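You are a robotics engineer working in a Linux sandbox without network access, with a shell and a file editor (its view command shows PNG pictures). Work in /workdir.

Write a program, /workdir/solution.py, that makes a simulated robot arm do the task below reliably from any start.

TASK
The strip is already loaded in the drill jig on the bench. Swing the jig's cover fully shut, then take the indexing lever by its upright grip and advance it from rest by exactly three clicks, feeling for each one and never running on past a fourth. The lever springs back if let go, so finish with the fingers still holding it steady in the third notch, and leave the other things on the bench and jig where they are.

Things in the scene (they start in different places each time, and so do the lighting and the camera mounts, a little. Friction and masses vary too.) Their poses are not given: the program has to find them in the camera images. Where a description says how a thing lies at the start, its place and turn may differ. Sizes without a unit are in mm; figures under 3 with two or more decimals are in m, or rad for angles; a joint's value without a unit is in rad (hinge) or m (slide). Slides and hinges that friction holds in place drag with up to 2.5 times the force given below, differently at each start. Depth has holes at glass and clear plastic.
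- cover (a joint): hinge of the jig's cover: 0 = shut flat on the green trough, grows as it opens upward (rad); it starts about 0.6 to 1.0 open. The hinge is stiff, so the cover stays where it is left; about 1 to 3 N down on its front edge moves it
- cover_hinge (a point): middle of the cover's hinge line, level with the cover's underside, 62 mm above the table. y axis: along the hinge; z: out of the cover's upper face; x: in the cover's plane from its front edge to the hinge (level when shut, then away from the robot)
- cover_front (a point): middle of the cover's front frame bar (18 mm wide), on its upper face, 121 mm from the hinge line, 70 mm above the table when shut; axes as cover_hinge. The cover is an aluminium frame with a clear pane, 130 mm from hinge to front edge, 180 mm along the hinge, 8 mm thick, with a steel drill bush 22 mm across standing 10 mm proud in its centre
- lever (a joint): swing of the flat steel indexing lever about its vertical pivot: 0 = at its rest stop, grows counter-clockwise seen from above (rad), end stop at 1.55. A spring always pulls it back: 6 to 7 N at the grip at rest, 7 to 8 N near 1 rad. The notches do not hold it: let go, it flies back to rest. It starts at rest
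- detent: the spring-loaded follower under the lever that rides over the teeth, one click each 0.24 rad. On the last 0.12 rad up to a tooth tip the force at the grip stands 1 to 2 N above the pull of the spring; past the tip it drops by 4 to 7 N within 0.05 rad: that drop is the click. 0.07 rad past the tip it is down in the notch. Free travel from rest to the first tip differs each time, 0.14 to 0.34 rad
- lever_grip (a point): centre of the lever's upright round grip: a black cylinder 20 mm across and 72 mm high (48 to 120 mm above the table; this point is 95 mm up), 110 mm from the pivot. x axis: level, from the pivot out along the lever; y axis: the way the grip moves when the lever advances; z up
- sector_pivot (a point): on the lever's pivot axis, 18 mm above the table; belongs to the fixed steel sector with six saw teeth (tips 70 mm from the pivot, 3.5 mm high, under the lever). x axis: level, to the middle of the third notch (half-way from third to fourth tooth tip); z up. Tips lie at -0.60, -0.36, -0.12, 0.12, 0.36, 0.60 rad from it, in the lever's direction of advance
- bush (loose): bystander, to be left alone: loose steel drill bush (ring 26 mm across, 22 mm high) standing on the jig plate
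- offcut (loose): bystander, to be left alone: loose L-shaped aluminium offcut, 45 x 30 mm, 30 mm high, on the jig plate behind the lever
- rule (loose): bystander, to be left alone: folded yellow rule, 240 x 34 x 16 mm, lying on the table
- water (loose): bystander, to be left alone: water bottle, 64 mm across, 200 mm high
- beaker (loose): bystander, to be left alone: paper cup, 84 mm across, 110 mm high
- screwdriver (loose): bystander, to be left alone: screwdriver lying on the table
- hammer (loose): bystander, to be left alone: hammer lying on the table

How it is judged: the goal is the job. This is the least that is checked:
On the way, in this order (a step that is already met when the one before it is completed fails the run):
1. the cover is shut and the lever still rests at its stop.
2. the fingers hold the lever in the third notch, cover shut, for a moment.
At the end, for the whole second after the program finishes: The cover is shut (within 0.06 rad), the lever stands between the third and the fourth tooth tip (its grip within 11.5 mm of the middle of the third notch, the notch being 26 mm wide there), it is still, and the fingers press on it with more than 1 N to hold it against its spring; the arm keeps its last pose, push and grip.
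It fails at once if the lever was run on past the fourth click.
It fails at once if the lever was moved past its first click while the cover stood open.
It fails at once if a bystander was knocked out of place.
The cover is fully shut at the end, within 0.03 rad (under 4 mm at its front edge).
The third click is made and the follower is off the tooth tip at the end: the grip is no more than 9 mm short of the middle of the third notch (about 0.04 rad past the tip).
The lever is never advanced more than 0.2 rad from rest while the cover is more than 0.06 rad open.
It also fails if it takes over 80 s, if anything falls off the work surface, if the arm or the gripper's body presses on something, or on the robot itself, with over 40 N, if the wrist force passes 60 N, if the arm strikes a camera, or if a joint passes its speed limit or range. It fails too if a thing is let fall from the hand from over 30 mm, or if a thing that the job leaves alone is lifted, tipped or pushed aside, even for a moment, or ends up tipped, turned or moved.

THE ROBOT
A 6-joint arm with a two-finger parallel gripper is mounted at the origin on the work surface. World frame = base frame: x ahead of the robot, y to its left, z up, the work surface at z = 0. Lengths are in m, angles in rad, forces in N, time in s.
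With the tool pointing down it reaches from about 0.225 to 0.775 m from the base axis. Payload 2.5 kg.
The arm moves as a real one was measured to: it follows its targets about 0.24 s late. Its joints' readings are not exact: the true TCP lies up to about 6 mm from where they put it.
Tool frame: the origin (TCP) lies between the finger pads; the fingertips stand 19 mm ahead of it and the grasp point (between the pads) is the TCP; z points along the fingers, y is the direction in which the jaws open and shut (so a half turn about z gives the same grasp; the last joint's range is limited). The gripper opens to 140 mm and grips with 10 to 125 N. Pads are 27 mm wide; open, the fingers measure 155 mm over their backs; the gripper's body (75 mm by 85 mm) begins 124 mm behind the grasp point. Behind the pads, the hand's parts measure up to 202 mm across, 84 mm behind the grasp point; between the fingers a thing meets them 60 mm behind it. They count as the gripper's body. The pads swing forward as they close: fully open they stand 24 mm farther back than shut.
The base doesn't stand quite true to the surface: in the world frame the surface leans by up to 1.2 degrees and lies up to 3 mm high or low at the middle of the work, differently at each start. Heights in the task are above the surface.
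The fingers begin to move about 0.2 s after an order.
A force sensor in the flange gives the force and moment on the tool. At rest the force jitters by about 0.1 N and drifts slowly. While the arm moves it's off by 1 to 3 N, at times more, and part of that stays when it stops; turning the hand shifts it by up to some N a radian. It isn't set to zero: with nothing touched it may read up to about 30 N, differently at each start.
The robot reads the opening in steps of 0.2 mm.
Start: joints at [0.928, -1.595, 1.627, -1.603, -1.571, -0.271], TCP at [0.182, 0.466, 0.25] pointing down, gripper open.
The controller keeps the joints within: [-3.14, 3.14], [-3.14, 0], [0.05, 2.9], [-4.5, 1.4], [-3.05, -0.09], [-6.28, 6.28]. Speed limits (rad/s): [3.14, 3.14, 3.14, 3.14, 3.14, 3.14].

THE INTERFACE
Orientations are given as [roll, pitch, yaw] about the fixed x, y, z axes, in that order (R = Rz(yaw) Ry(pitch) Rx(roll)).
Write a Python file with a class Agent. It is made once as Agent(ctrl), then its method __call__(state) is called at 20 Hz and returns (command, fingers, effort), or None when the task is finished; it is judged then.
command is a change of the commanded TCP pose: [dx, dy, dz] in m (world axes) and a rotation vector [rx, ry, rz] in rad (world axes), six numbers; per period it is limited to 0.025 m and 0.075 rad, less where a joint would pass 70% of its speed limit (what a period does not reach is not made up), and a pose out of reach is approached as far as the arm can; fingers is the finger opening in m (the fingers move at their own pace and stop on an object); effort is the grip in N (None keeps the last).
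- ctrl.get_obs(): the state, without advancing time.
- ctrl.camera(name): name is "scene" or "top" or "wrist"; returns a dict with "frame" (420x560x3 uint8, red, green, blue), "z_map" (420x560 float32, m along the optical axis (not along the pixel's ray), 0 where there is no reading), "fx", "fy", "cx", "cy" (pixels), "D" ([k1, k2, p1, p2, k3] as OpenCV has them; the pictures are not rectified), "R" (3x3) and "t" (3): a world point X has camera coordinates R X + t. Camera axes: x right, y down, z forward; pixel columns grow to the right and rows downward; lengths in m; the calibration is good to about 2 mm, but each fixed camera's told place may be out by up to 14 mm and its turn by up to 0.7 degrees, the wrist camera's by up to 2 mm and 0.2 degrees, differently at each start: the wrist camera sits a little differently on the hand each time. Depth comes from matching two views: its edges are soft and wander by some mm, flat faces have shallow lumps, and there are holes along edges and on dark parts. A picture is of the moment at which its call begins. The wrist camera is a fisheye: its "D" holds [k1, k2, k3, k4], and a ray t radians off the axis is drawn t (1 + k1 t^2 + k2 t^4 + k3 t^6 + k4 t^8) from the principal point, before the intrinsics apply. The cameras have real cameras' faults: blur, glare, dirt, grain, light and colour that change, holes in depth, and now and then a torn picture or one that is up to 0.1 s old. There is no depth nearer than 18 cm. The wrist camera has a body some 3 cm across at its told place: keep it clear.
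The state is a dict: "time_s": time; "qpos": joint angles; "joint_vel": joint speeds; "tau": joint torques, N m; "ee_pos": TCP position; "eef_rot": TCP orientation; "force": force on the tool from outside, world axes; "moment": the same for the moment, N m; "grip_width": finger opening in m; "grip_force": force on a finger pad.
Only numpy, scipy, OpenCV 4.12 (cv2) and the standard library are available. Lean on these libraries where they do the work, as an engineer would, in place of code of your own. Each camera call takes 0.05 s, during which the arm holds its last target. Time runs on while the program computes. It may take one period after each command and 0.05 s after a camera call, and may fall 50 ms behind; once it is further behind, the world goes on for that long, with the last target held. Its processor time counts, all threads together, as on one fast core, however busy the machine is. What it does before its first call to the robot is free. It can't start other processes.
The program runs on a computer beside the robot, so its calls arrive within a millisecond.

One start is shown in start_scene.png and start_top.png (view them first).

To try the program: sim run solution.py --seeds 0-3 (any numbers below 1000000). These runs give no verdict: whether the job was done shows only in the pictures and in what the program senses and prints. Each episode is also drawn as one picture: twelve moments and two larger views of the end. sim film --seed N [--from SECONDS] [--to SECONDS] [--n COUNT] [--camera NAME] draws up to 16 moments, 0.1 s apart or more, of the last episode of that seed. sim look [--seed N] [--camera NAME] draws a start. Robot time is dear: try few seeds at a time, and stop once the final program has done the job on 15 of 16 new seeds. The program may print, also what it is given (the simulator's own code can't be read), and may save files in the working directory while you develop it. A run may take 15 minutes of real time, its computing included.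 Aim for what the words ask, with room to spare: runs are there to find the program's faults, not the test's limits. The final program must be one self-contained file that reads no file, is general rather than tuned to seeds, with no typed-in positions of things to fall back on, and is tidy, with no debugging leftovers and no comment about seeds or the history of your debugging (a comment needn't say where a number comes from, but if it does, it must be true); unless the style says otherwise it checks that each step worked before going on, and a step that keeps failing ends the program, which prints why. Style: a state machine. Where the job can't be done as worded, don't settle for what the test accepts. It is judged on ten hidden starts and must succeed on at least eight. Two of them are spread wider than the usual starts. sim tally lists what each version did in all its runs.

View /workdir/start_scene.png

View /workdir/start_top.png

```bash
cd /workdir; ls -la; sim --help; sim run --help; sim look --help; sim film --help; nproc; python3 -c "import numpy,scipy,cv2;print(numpy.__version__,scipy.__version__,cv2.__version__)"
```

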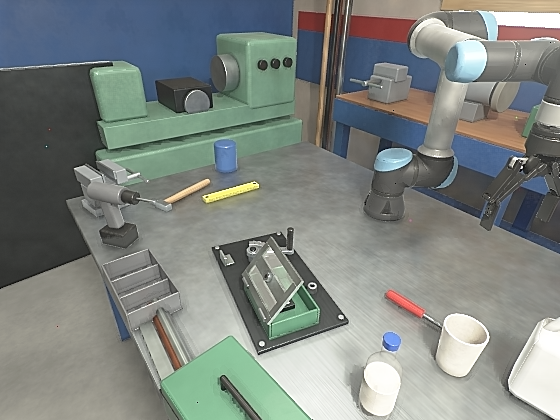

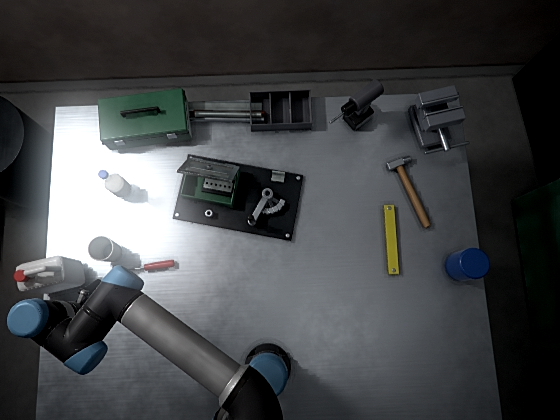

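```text
total 612
drwxr-xr-x  3 agent agent   4096 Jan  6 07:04 .
drwxr-xr-x 23 root  root    4096 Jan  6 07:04 ..
drwxr-xr-x  2 agent agent   4096 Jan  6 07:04 pics
-rw-r--r--  1 agent agent 332194 Jan  1  1970 start_scene.png
-rw-r--r--  1 agent agent 274920 Jan  1  1970 start_top.png
usage: sim [-h] {run,look,film,tally} ...

positional arguments:
  {run,look,film,tally}

options:
  -h, --help            show this help message and exit
usage: sim run [-h] [--seeds SEEDS] [--film] program

positional arguments:
  program

options:
  -h, --help     show this help message and exit
  --seeds SEEDS
  --film
usage: sim look [-h] [--seed SEED] [--camera CAMERA]

options:
  -h, --help       show this help message and exit
  --seed SEED
  --camera CAMERA
usage: sim film [-h] [--seed SEED] [--from START] [--to STOP] [--n N]
                [--camera CAMERA]

options:
  -h, --help       show this help message and exit
  --seed SEED
  --from START
  --to STOP
  --n N
  --camera CAMERA
4
2.3.5 1.16.1 4.12.0
```

```bash
cd /workdir; for s in 1 2 3; do sim look --seed $s; done; sim look --seed 1 --camera wrist; ls pics; sim tally
```

```text
picture: /workdir/pics/look_1.png
picture: /workdir/pics/look_2.png
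picture: /workdir/pics/look_3.png
picture: /workdir/pics/look_4.png
look_1.png
look_2.png
look_3.png
look_4.png
no runs yet
```

View /workdir/pics/look_1.png

View /workdir/pics/look_2.png

View /workdir/pics/look_3.png

View /workdir/pics/look_4.png

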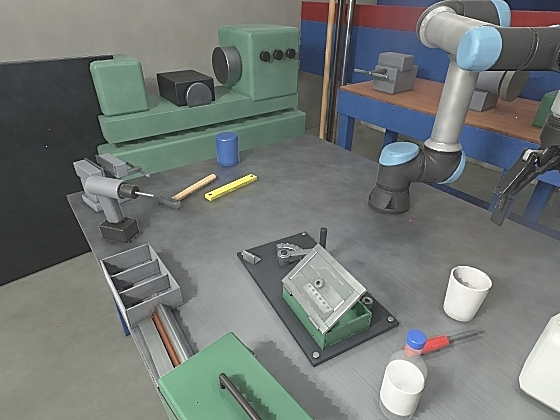

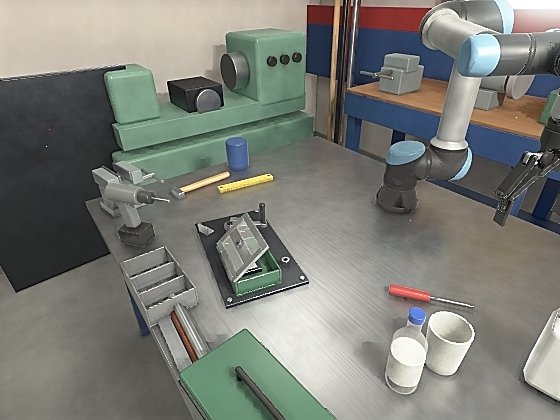

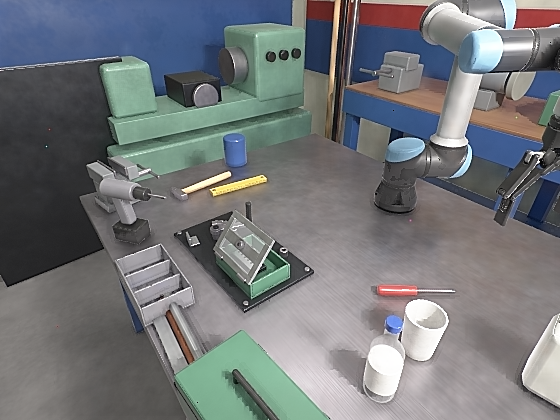

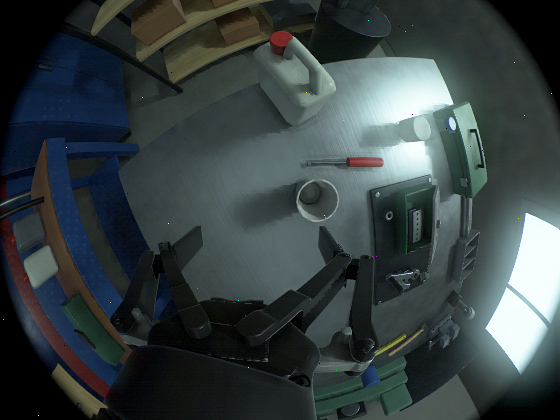

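```bash
mkdir -p /workdir/dev/data; cd /workdir; cat > dev/probe0.py <<'E'
import numpy as np, pickle, os, glob
class Agent:
    def __init__(s, ctrl): s.c=ctrl
    def __call__(s, st):
        d={'st':st}
        for n in ('top','scene','wrist'):
            d[n]=s.c.camera(n)
        d['top2']=s.c.camera('top')
        k=len(glob.glob('/workdir/dev/data/p0_*'))
        pickle.dump(d,open('/workdir/dev/data/p0_%d.pkl'%k,'wb'))
        if k==0:
            print(st)
            for n in ('top','scene','wrist'):
                print(n,{a:b for a,b in d[n].items() if a not in('frame','z_map')})
        return None
E
time sim run dev/probe0.py --seeds 0-0; ls dev/data
```

```text
seed 0: ran (1.5 s)
  peaks (forces smoothed over 0.04 s; joint_speed as a share of its limit): {'wrist_N': 0.03, 'joint_speed': 0.0}
  printed:
    {'time_s': 0.0, 'qpos': array([ 0.927696, -1.5945  ,  1.6272  , -1.6035  , -1.5708  , -0.271308]), 'joint_vel': array([ 0.00061498, -0.00035711, -0.00124589, -0.00055398, -0.00102984,
           -0.00016665]), 'tau': array([-2.58569272e-02, -2.31195969e+01, -2.36671223e+01, -2.61066354e+00,
           -7.67511602e-03,  1.53113229e-03]), 'ee_pos': array([0.18164537, 0.46584693, 0.25019886]), 'eef_rot': array([ 3.14158813e+00, -2.55445470e-06,  1.19900400e+00]), 'force': array([ 2.94527907,  4.81158119, -8.00522422]), 'moment': array([ 0.1174408 , -0.16382603, -0.05469386]), 'grip_force': 0.0, 'grip_width': 0.140008}
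    top {'fx': 445.46250000000003, 'fy': 445.46250000000003, 'cx': 277.575, 'cy': 215.7125, 'D': array([-0.0003,  0.    ,  0.    ,  0.    ,  0.    ]), 'R': array([[-0.02743608, -0.99952696, -0.01389666],
           [-0.9777551 ,  0.02972523, -0.2076328 ],
           [ 0.20794766,  0.0078909 , -0.97810812]]), 't': array([-0.04199694,  0.51775135,  1.44057136])}
    scene {'fx': 358.575, 'fy': 358.575, 'cx': 277.1375, 'cy': 215.01250000000002, 'D': array([0.05, 0.  , 0.  , 0.  , 0.  ]), 'R': array([[-0.82216041,  0.56886833,  0.02100229],
           [ 0.30509711,  0.47149106, -0.82741279],
           [-0.48059132, -0.6738583 , -0.56120137]]), 't': array([ 0.41434241, -0.03076507,  1.36223241])}
    wrist {'fx': 186.375, 'fy': 186.4625, 'cx': 279.5, 'cy': 209.5, 'D': array([-0.0129, -0.0052,  0.    ,  0.    ]), 'R': array([[ 0.93188864, -0.36274286,  0.00108859],
           [-0.35220532, -0.90409136,  0.24201286],
           [-0.08680426, -0.22591244, -0.97027243]]), 't': array([-0.02401532,  0.45361634,  0.5822355 ])}
1 run
p0_0.pkl

real	0m3.487s
user	0m0.021s
sys	0m0.004s
```

```bash
cd /workdir; sim run dev/probe0.py --seeds 1-15 | tail -3; cat > dev/util.py <<'E'
import numpy as np, cv2, pickle
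from scipy.spatial.transform import Rotation as Rot
def rays(c, fish):
    u,v=np.meshgrid(np.arange(560.),np.arange(420.))
    p=np.stack([u,v],-1).reshape(-1,1,2)
    K=np.array([[c['fx'],0,c['cx']],[0,c['fy'],c['cy']],[0,0,1]])
    if fish:
        xd=(u-c['cx'])/c['fx']; yd=(v-c['cy'])/c['fy']; rd=np.hypot(xd,yd); t=rd.copy(); k=c['D']
        for i in range(10): t=rd/(1+k[0]*t**2+k[1]*t**4+k[2]*t**6+k[3]*t**8)
        s=np.tan(np.minimum(t,1.5))/np.maximum(rd,1e-9)
        return np.dstack([xd*s,yd*s,np.ones_like(s)])
    q=cv2.undistortPoints(p,K,c['D']).reshape(420,560,2)
    return np.dstack([q,np.ones((420,560))])
def cloud(c,fish=False):
    P=rays(c,fish)*c['z_map'][...,None]
    return (P-c['t'])@c['R'], c['z_map']>0
def cm(z,lo,hi,ok):
    im=cv2.applyColorMap((np.clip((z-lo)/(hi-lo),0,1)*255).astype(np.uint8),cv2.COLORMAP_TURBO); im[~ok]=0; return im
E
cat > dev/v0.py <<'E'
from util import *
rows=[]
for k in range(8):
    d=pickle.load(open(f'data/p0_{k}.pkl','rb'))
    c=d['top'];P,ok=cloud(c)
    a=c['frame'][120:290,140:380,::-1]; b=cm(P[...,2],-.01,.16,ok)[120:290,140:380]
    rows.append(cv2.resize(np.hstack([a,b]),None,fx=2,fy=2,interpolation=cv2.INTER_NEAREST))
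cv2.imwrite('o.png',np.hstack([np.vstack(rows[:4]),np.vstack(rows[4:])]))
d=pickle.load(open(f'data/p0_0.pkl','rb'))
st=d['st'];c=d['wrist'];R=Rot.from_euler('xyz',st['eef_rot']).as_matrix()
print(R.T@(-c['R'].T@c['t']-st['ee_pos']), R.T@c['R'].T)
for n in('top','scene'): print(-d[n]['R'].T@d[n]['t'])
E
cd dev; python3 v0.py
```

View /workdir/dev/o.png

```text
seed 15: ran (1.5 s)
  peaks (forces smoothed over 0.04 s; joint_speed as a share of its limit): {'wrist_N': 0.03, 'joint_speed': 0.0}
15 run
[ 0.08104597  0.02318294 -0.20497304] [[ 5.82557843e-04 -9.70272376e-01 -2.42014830e-01]
 [ 9.99999243e-01  3.02880438e-04  1.19282310e-03]
 [-1.08406174e-03 -2.42015341e-01  9.70271817e-01]]
[ 0.20551834 -0.06873476  1.5159531 ]
[1.00471933 0.69675079 0.73032914]
```

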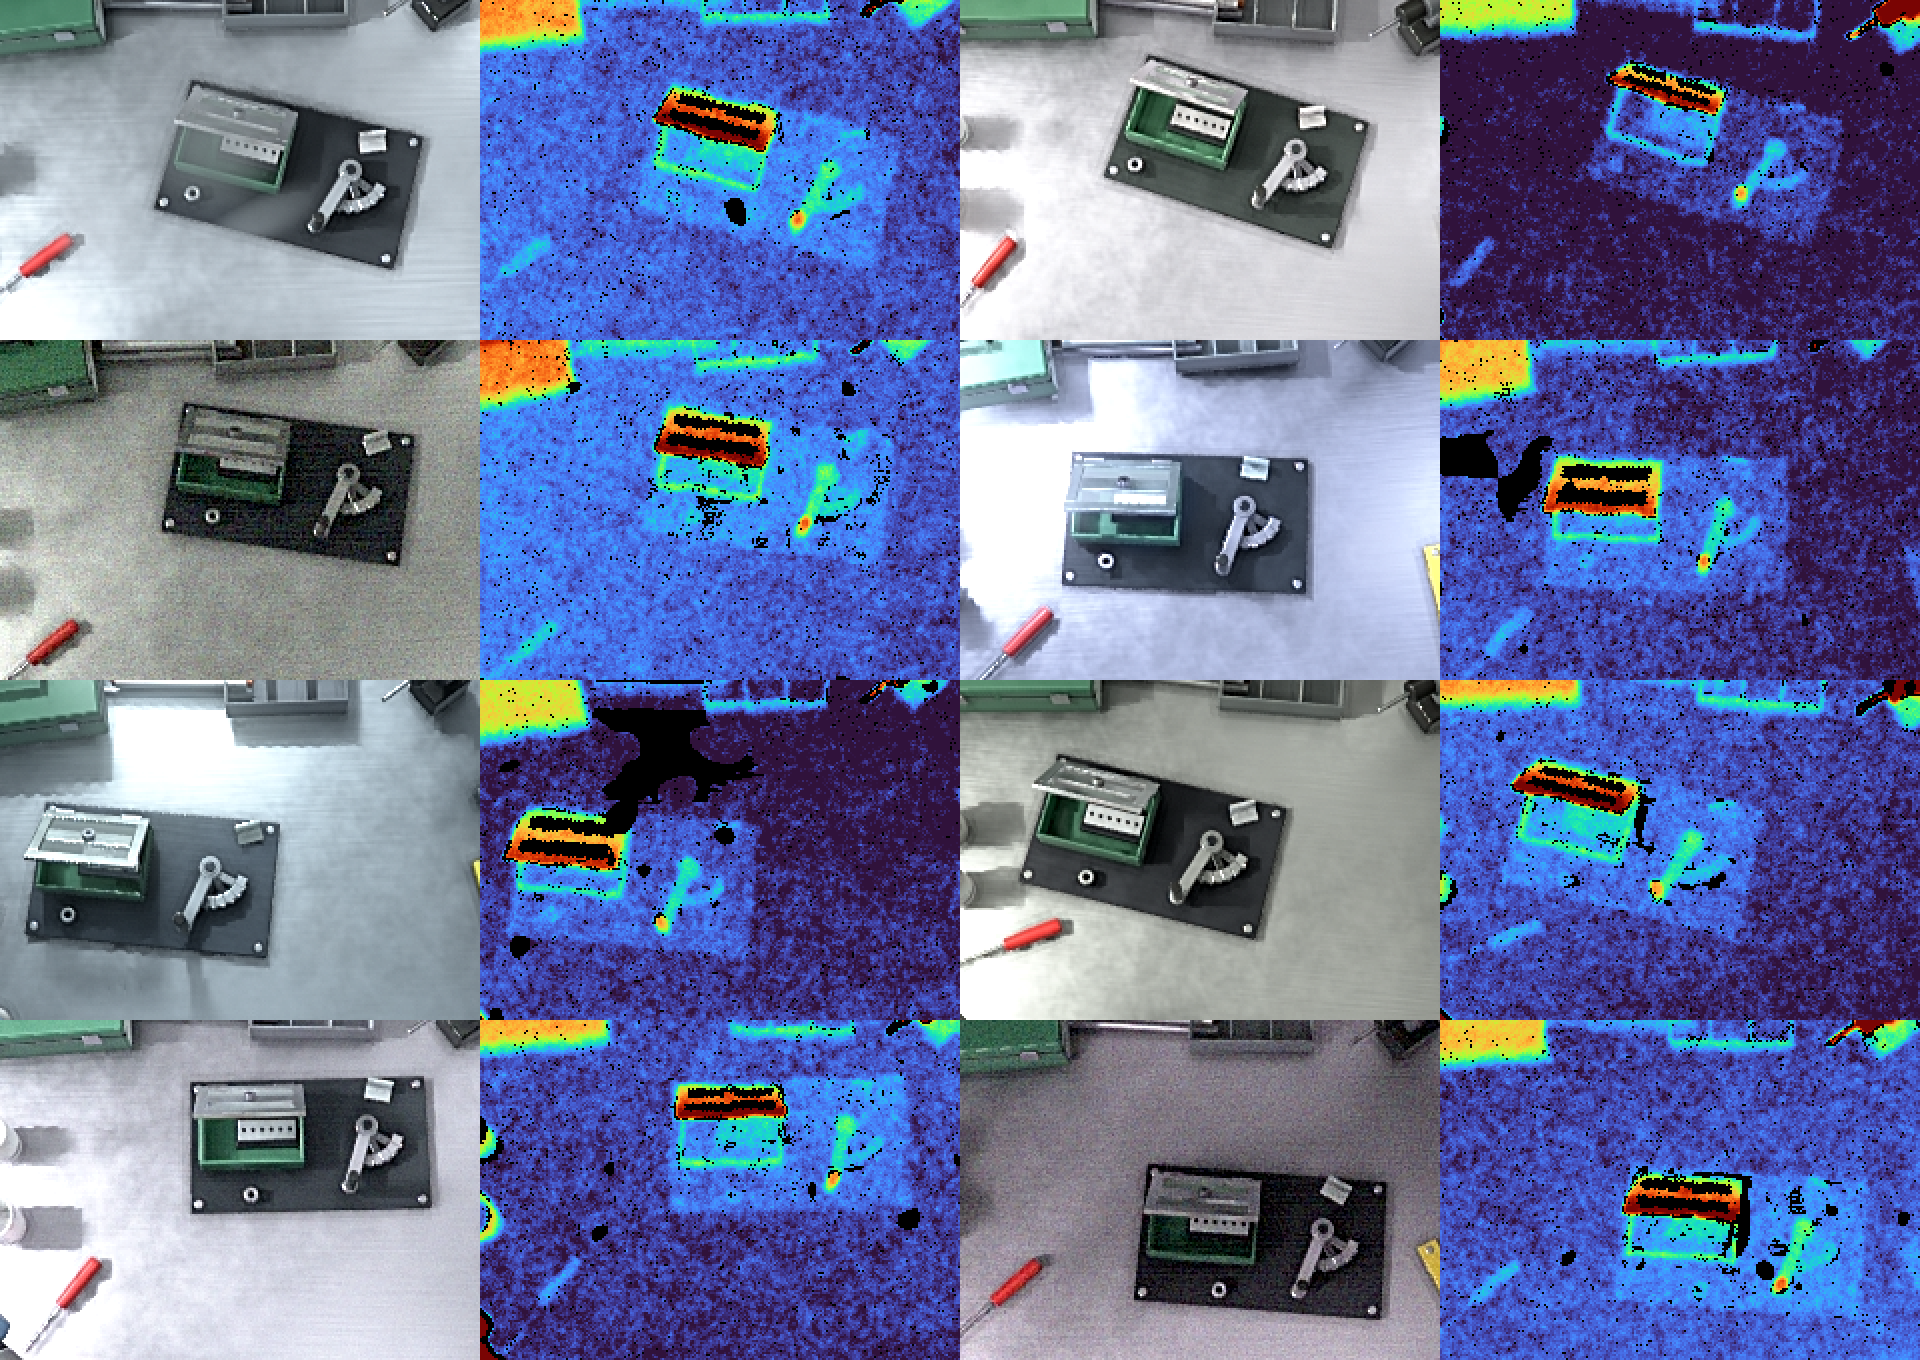

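```bash
cd /workdir/dev; cat >> util.py <<'E'
def proj(c,X,fish=False):
    P=X@c['R'].T+c['t']
    x=P[...,0]/P[...,2];y=P[...,1]/P[...,2];r=np.hypot(x,y);k=c['D']
    if fish:
        t=np.arctan2(np.hypot(P[...,0],P[...,1]),P[...,2]); s=t*(1+k[0]*t**2+k[1]*t**4+k[2]*t**6+k[3]*t**8)/np.maximum(r,1e-9)
    else: s=1+k[0]*r*r+k[1]*r**4
    return np.stack([c['fx']*x*s+c['cx'],c['fy']*y*s+c['cy']],-1)
def plane(P,ok):
    m=ok&(P[...,0]>.25)&(P[...,0]<.75)&(abs(P[...,1])<.45)&(abs(P[...,2])<.05)
    Q=P[m];A=np.c_[Q[:,:2],np.ones(len(Q))];w=abs(Q[:,2]-np.median(Q[:,2]))<.015
    for th in(.01,.008,.006,.006,.005):
        p=np.linalg.lstsq(A[w],Q[w,2],rcond=None)[0];w=abs(A@p-Q[:,2])<th
    return p
E
cat > v1.py <<'E'
from util import *
ims=[]
for k in range(16):
    d=pickle.load(open(f'data/p0_{k}.pkl','rb'))
    c=d['top'];P,ok=cloud(c);p=plane(P,ok)
    x,y=np.meshgrid(np.arange(.85,.25,-.002),np.arange(.42,-.42,-.002),indexing='ij')
    uv=proj(c,np.dstack([x,y,p[0]*x+p[1]*y+p[2]+.012])).astype(np.float32)
    ims.append(cv2.remap(c['frame'][...,::-1].copy(),uv[...,0],uv[...,1],cv2.INTER_CUBIC)); print(k,p.round(4))
cv2.imwrite('o.png',np.vstack([np.hstack(ims[i:i+4]) for i in range(0,16,4)]))
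E
python3 v1.py
```

View /workdir/dev/o.png

```text
0 [-0.0012  0.0127  0.0089]
1 [0.0126 0.0147 0.0052]
2 [-0.0198  0.0104  0.0055]
3 [ 0.0212 -0.0032 -0.0095]
4 [-0.011  -0.0036 -0.0046]
5 [-0.0007  0.0175 -0.0001]
6 [ 0.0195  0.0164 -0.0087]
7 [-0.0147 -0.0069  0.0144]
8 [-0.0039  0.0004  0.0054]
9 [-0.0127  0.0141  0.0122]
10 [-0.0033 -0.0073  0.0039]
11 [ 0.0025 -0.0026 -0.0009]
12 [ 0.0221 -0.0005 -0.0113]
13 [ 0.0089 -0.0085 -0.0031]
14 [-0.0031  0.0088  0.0124]
15 [-0.0029  0.0211  0.0047]
```

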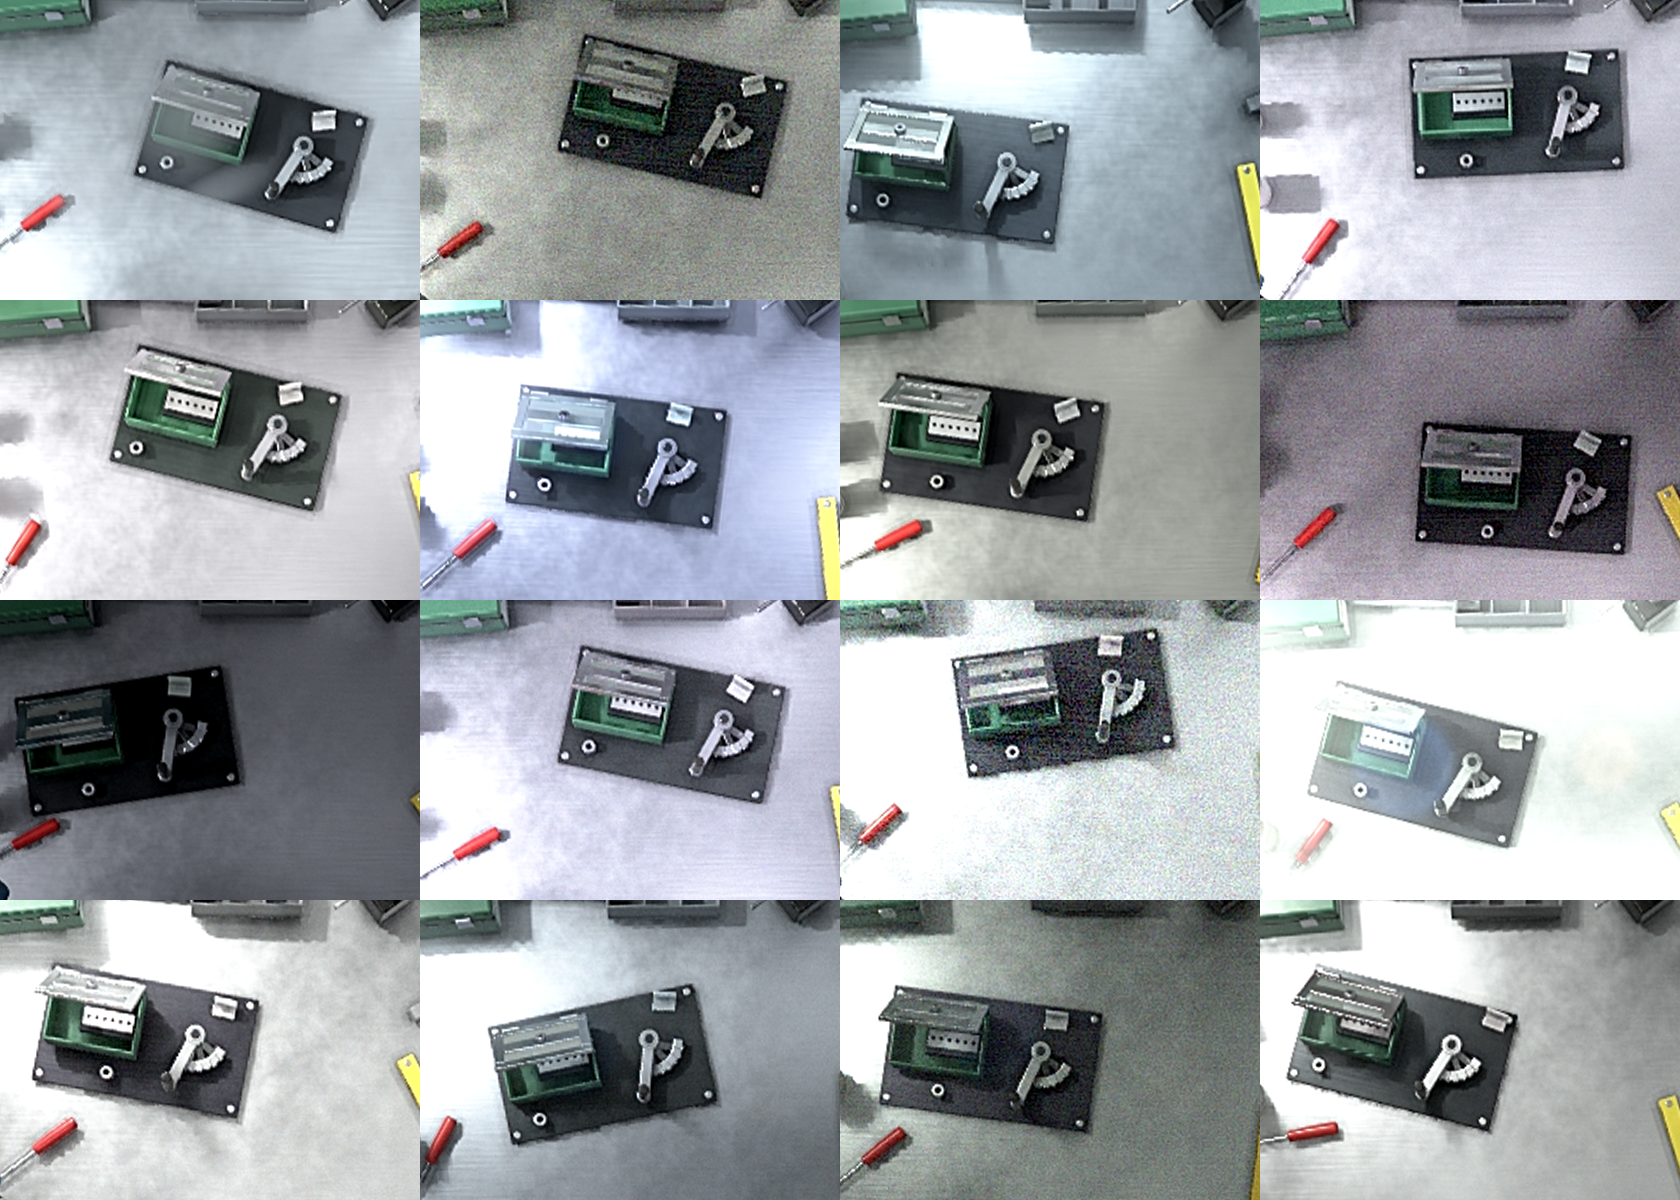

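```bash
cd /workdir/dev; cat > v2.py <<'E'
from util import *
from scipy.optimize import minimize
from scipy.ndimage import map_coordinates as mc
def loc(q,P):
    c,s=np.cos(q[2]),np.sin(q[2]);return np.stack([q[0]+c*P[...,0]-s*P[...,1],q[1]+s*P[...,0]+c*P[...,1]],-1)
ims=[];out=[]
for k in range(16):
    d=pickle.load(open(f'data/p0_{k}.pkl','rb'))
    c=d['top'];P,ok=cloud(c);p=plane(P,ok)
    g=np.log(cv2.cvtColor(c['frame'],cv2.COLOR_RGB2GRAY).astype(np.float32)+10)
    up=lambda xy,h:np.concatenate([xy,(xy@p[:2]+p[2]+h)[...,None]],-1)
    x,y=np.meshgrid(np.arange(.2,.9,.004),np.arange(-.55,.55,.004),indexing='ij')
    uv=proj(c,up(np.dstack([x,y]),.012)).astype(np.float32);G=cv2.remap(g,uv[...,0],uv[...,1],1)
    a,b=np.meshgrid(np.arange(-70,71)*.004,np.arange(-70,71)*.004,indexing='ij');best=(-9,)
    for yaw in np.arange(-.6,.6,.03):
        L=loc([0,0,-yaw],np.dstack([a,b]));e=np.maximum(abs(L[...,0])-.12,abs(L[...,1])-.21)
        T=(np.sign(e)*(abs(e)<.012)).astype(np.float32);T[T!=0]-=T[T!=0].mean()
        S=cv2.filter2D(G,-1,T);i=np.unravel_index(S.argmax(),S.shape)
        if S[i]>best[0]:best=(S[i],x[i],y[i],yaw)
    q=np.array(list(best[1:])+[.12,.21])
    t=np.linspace(-.95,.95,60);gs=cv2.GaussianBlur(g,(0,0),.7)
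    def ring(q,e):
        hx,hy=q[3]+e,q[4]+e
        return np.vstack([np.c_[t*0-hx,t*q[4]],np.c_[t*0+hx,t*q[4]][:30],np.c_[t*q[3],t*0+hy][:30],np.c_[t*q[3],t*0-hy]])
    def f(q):
        v=[mc(np.exp(gs),proj(c,up(loc(q,ring(q,e)),.012))[:,::-1].T,order=1) for e in(.003,-.003)]
        return -(v[0]-v[1]).mean()
    q=minimize(f,q,method='Nelder-Mead',options=dict(initial_simplex=q+np.vstack([np.zeros(5),np.eye(5)*[.003,.003,.02,.003,.003]]),xatol=1e-5)).x
    print(k,q.round(4));out.append(q)
    a,b=np.meshgrid(np.arange(.15,-.15,-.001),np.arange(.24,-.24,-.001),indexing='ij')
    uv=proj(c,up(loc(q,np.dstack([a,b])),.03)).astype(np.float32)
    ims.append(cv2.remap(c['frame'][...,::-1].copy(),uv[...,0],uv[...,1],cv2.INTER_CUBIC))
np.save('q0.npy',out)
cv2.imwrite('o.png',np.vstack([np.hstack(ims[i:i+4]) for i in range(0,16,4)]))
cv2.imwrite('o2.png',cv2.resize(np.mean(ims,0).astype(np.uint8),None,fx=3,fy=3))
E
python3 v2.py
```

View /workdir/dev/o.png

View /workdir/dev/o2.png

```text
0 [ 0.5578 -0.0815 -0.2791  0.1219  0.2114]
1 [ 0.6183 -0.0842 -0.2304  0.1212  0.2108]
2 [ 0.5085  0.1855 -0.1293  0.1221  0.2113]
3 [ 0.6229 -0.0928  0.0455  0.1217  0.2106]
4 [ 0.5947 -0.031  -0.2448  0.122   0.2117]
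5 [ 0.5375  0.0281 -0.1288  0.1216  0.2099]
6 [ 0.5566  0.1166 -0.1462  0.1215  0.212 ]
7 [ 0.4742 -0.1062 -0.0653  0.1211  0.2105]
8 [0.5685 0.1669 0.1551 0.122  0.2114]
9 [ 0.6012 -0.0824 -0.2023  0.1215  0.2106]
10 [ 0.6441 -0.0254  0.1506  0.1222  0.2103]
11 [ 0.5227  0.0951 -0.262   0.121   0.2099]
12 [ 0.5695  0.1299 -0.1852  0.1215  0.2107]
13 [0.5216 0.0548 0.21   0.1226 0.2122]
14 [ 0.5329  0.1188 -0.1335  0.1216  0.2113]
15 [ 0.5557  0.1359 -0.2508  0.1215  0.2107]
```

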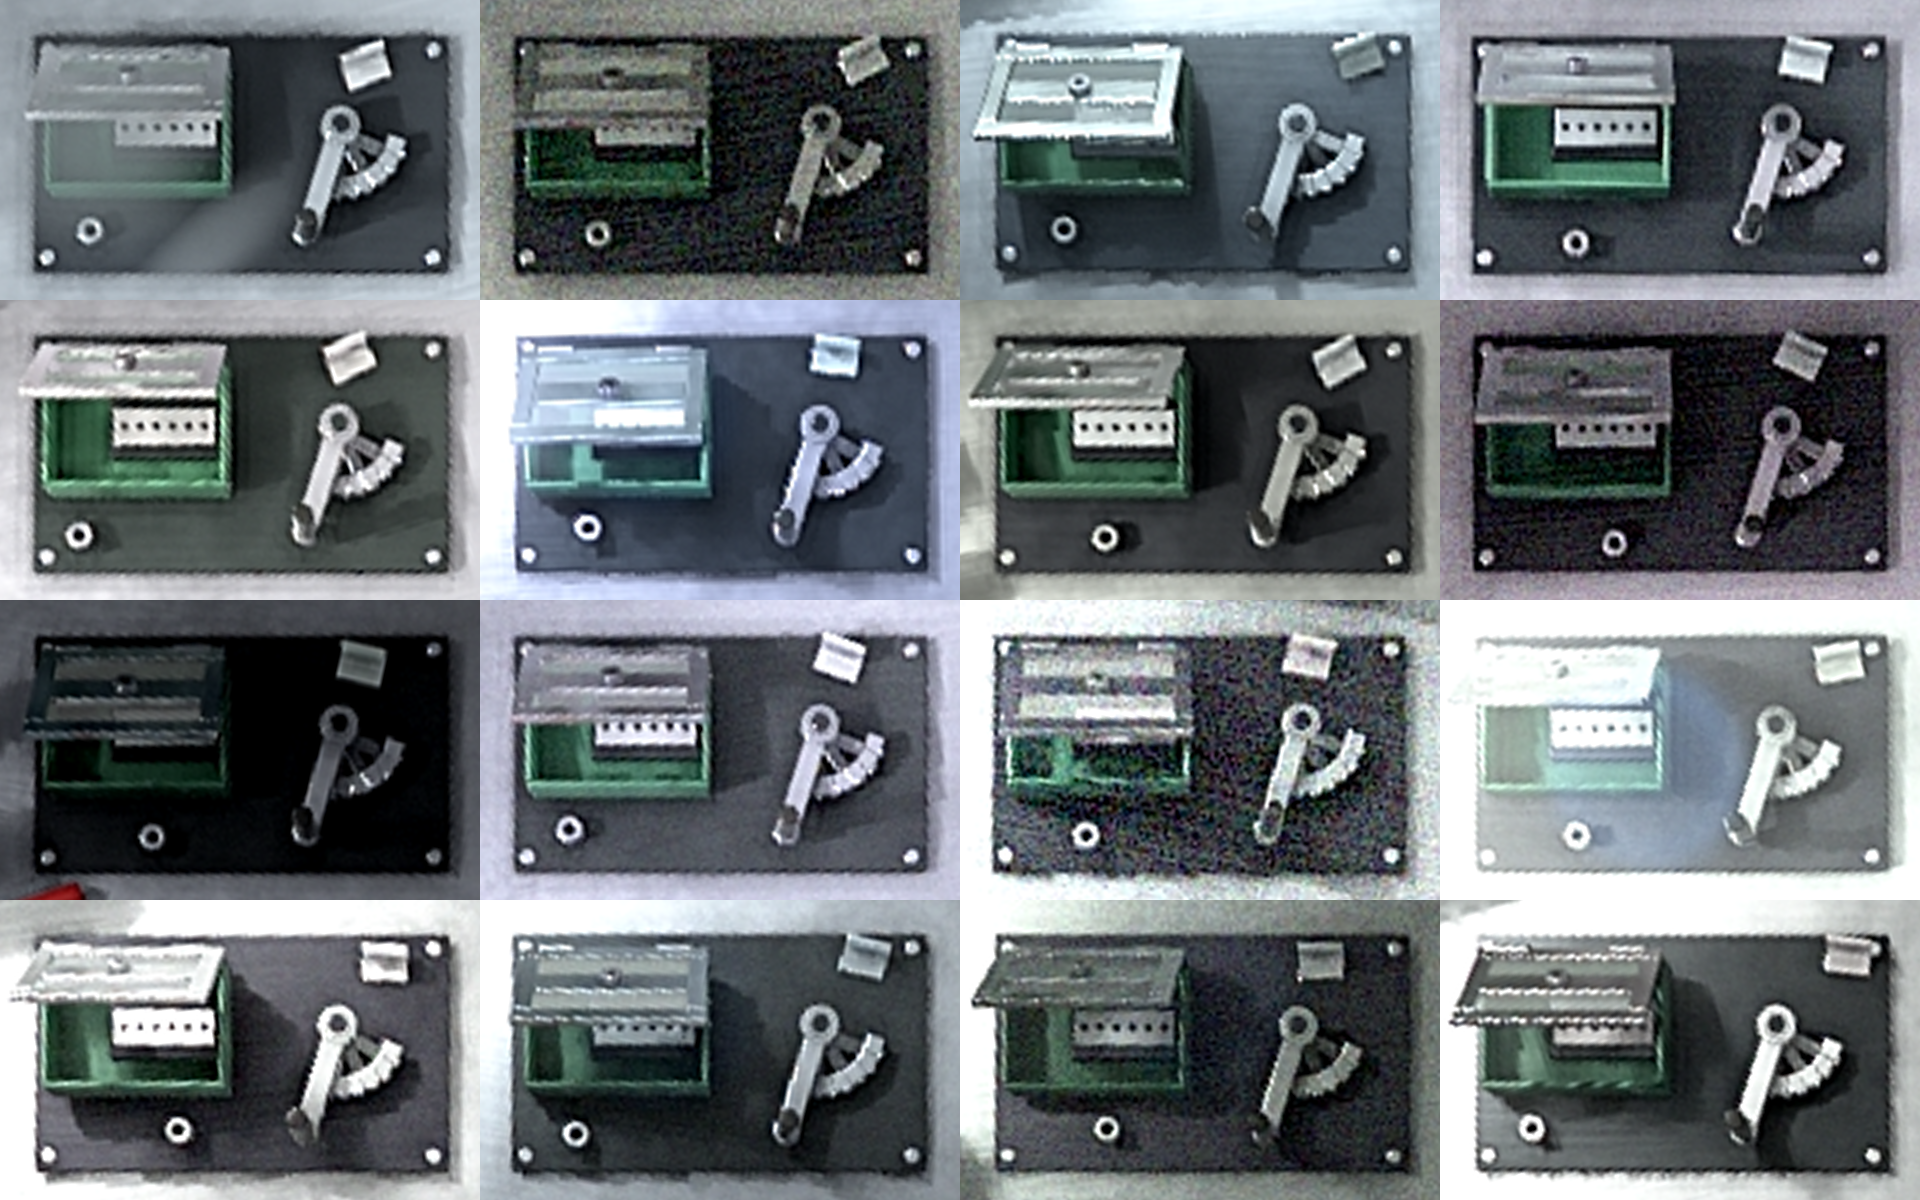

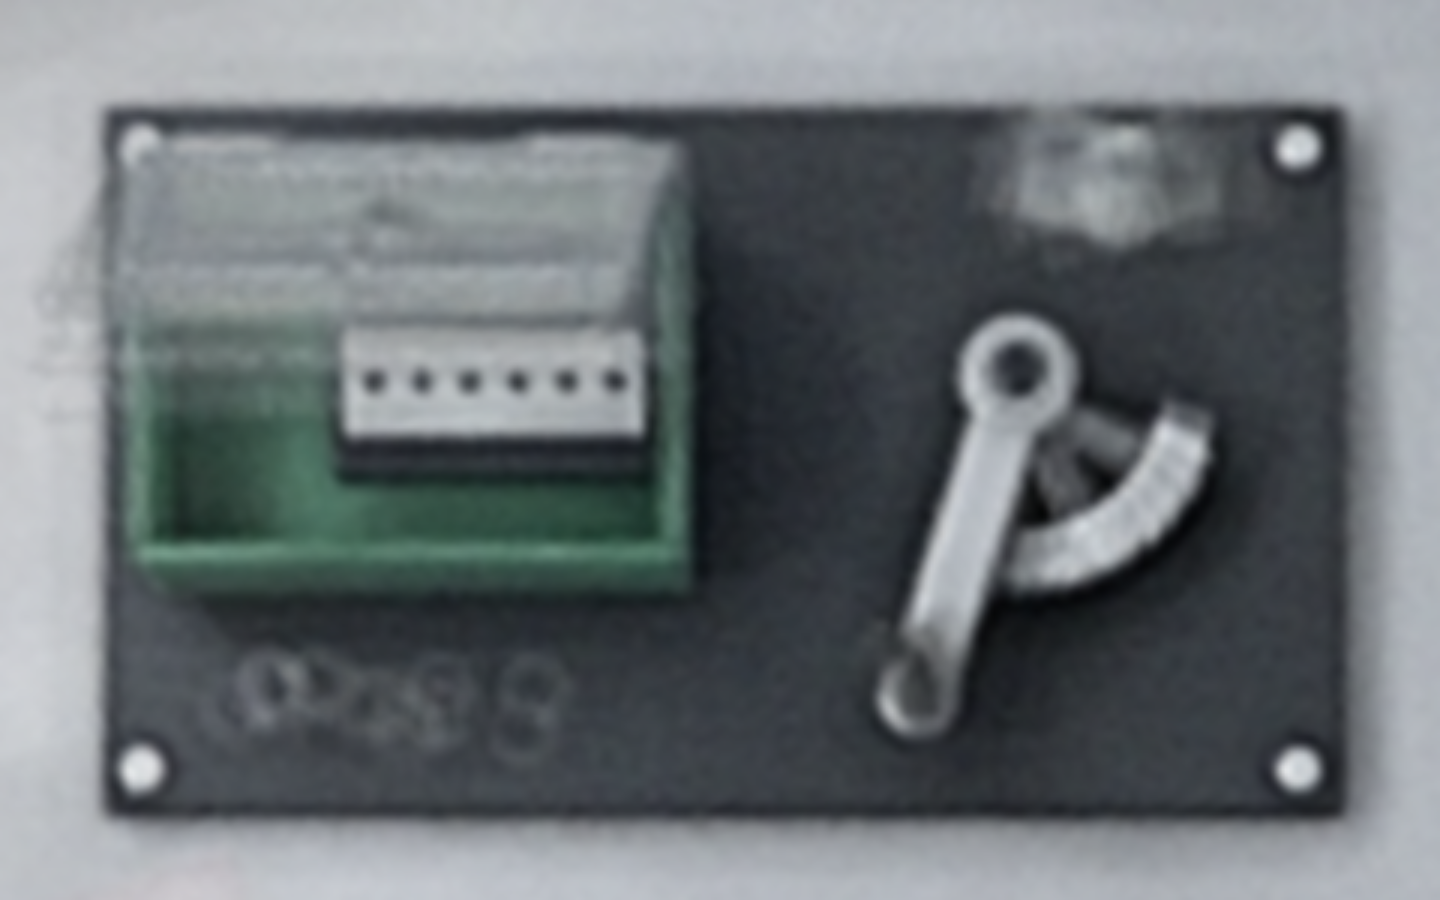

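```bash
cd /workdir; cat > dev/probe1.py <<'E'
import numpy as np, pickle, os, glob, cv2
from scipy.spatial.transform import Rotation as Rot
Q=np.load('/workdir/dev/q0.npy')
class Agent:
    def __init__(s, ctrl): s.c=ctrl; s.g=s.run(); s.f=.14; s.log=[]
    def __call__(s, st):
        s.st=st; s.log.append(st)
        try: return next(s.g), s.f, 20
        except StopIteration: return None
    def move(s,p,yaw,v=.25):
        p=np.array(p);T=max(np.linalg.norm(p-s.p)/v,abs(yaw-s.y)/.7,.3)*1.5;n=int(T*20)+1;p0=s.p;y0=s.y
        for i in range(1,n+1):
            a=i/n;a=a*a*(3-2*a);q=p0+(p-p0)*a;y=y0+(yaw-y0)*a
            c=np.r_[q-s.p,0,0,y-s.y];s.p=q;s.y=y;yield c
        for i in range(14): yield np.zeros(6)
        print((s.st['ee_pos']-s.p).round(4),round(s.st['eef_rot'][2]-s.y,4),s.st['force'].round(1),s.st['time_s'])
    def run(s):
        s.p=s.st['ee_pos'].copy();s.y=s.st['eef_rot'][2]
        top=s.c.camera('top')
        k=int(np.argmin([np.abs(pickle.load(open(f'/workdir/dev/data/p0_{k}.pkl','rb'))['top']['t']-top['t']).sum() for k in range(16)]))
        q=Q[k];c,n=np.cos(q[2]),np.sin(q[2]);W=lambda x,y,z:[q[0]+c*x-n*y,q[1]+n*x+c*y,z]
        d=[]
        yield from s.move(s.p+[0,0,.05],s.y)
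        for (x,y,z,dy,f) in [(-.05,.02,.27,0,.14),(-.02,.10,.24,0,.0),(-.075,-.067,.2,-.3,.06)]:
            s.f=f
            yield from s.move(W(x,y,z),q[2]+dy)
            d.append((s.st,s.c.camera('wrist'),s.c.camera('wrist')))
        pickle.dump((d,s.log),open('/workdir/dev/data/p1_%d.pkl'%k,'wb'))
E
sim run dev/probe1.py --seeds 0-2; sim run dev/probe1.py --seeds 8-8;  sim run dev/probe1.py --seeds 11-11; cd dev; cat > v3.py <<'E'
from util import *
rows=[]
for k in (0,8):
    d,_=pickle.load(open(f'data/p1_{k}.pkl','rb'))
    rows.append(np.hstack([c['frame'][...,::-1] for _,c,_ in d]))
    r=[]
    for _,c,_ in d:
        P,ok=cloud(c,True);r.append(cm(P[...,2],-.01,.19,ok))
    rows.append(np.hstack(r))
cv2.imwrite('o.png',np.vstack(rows))
E
python3 v3.py
```

View /workdir/dev/o.png

```text
seed 0: ran (10.3 s)
  peaks (forces smoothed over 0.04 s; joint_speed as a share of its limit): {'wrist_N': 0.93, 'joint_speed': 0.19}
  printed:
    [ 0.      0.     -0.0001] 0.0 [ 3.3  4.9 -8.8] 1.25
    [-0.  0. -0.] 0.0001 [10.8 -6.3 -8.2] 5.65
    [-0.0001 -0.0001  0.0001] 0.0 [10.5 -6.  -8.4] 7.0
    [0.0001 0.0001 0.    ] 0.0002 [10.6 -9.3 -8.6] 8.9
seed 1: ran (9.45 s)
  peaks (forces smoothed over 0.04 s; joint_speed as a share of its limit): {'wrist_N': 0.95, 'joint_speed': 0.17}
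  printed:
    [ 0.      0.     -0.0001] 0.0 [ 0.9 -4.8 -1.7] 1.25
    [-0.  0. -0.] 0.0001 [-8.6 -4.  -2.2] 4.8
    [-0.0001 -0.0001  0.0001] 0.0 [-9.  -4.6 -1.9] 6.15
    [0.     0.0001 0.    ] 0.0002 [-9.  -2.8 -1.4] 8.05
seed 2: ran (10.55 s)
  peaks (forces smoothed over 0.04 s; joint_speed as a share of its limit): {'wrist_N': 0.95, 'joint_speed': 0.18}
  printed:
    [ 0.      0.     -0.0001] -0.0 [-0.5 -1.9 -6.5] 1.25
    [-0.  0. -0.] 0.0001 [-4.  -2.6 -6.4] 5.9
    [-0.0001 -0.0001  0.    ] 0.0 [-4.8 -3.4 -7. ] 7.25
    [0.0001 0.0001 0.    ] 0.0002 [-3.3 -2.8 -7.3] 9.15
seed 0 drawn, picture: /workdir/pics/film_19_0.png
seed 1 drawn, picture: /workdir/pics/film_19_1.png
seed 2 drawn, picture: /workdir/pics/film_19_2.png
3 run
seed 8: ran (9.25 s)
  peaks (forces smoothed over 0.04 s; joint_speed as a share of its limit): {'wrist_N': 0.93, 'joint_speed': 0.16}
  printed:
    [ 0.      0.     -0.0001] 0.0 [0.1 0.  3.4] 1.25
    [-0.  0.  0.] 0.0001 [-3.8  8.1  4.7] 4.6
    [-0.     -0.0001  0.0001] 0.0 [-3.5  6.8  4.5] 5.95
    [0.     0.0001 0.    ] 0.0002 [-3.3 11.1  4.9] 7.85
seed 8 drawn, picture: /workdir/pics/film_20_8.png
1 run
seed 11: ran (9.75 s)
  peaks (forces smoothed over 0.04 s; joint_speed as a share of its limit): {'wrist_N': 0.94, 'joint_speed': 0.17}
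  printed:
    [ 0.      0.     -0.0001] -0.0 [-4.3  3.1 -3.1] 1.25
    [-0.  0.  0.] 0.0001 [-6.6  5.8 -3.1] 5.1
    [-0.0001 -0.0001  0.    ] -0.0 [-7.2  5.3 -1.8] 6.45
    [0.0001 0.0001 0.    ] 0.0002 [-5.2  6.1 -2.8] 8.35
seed 11 drawn, picture: /workdir/pics/film_21_11.png
1 run
```

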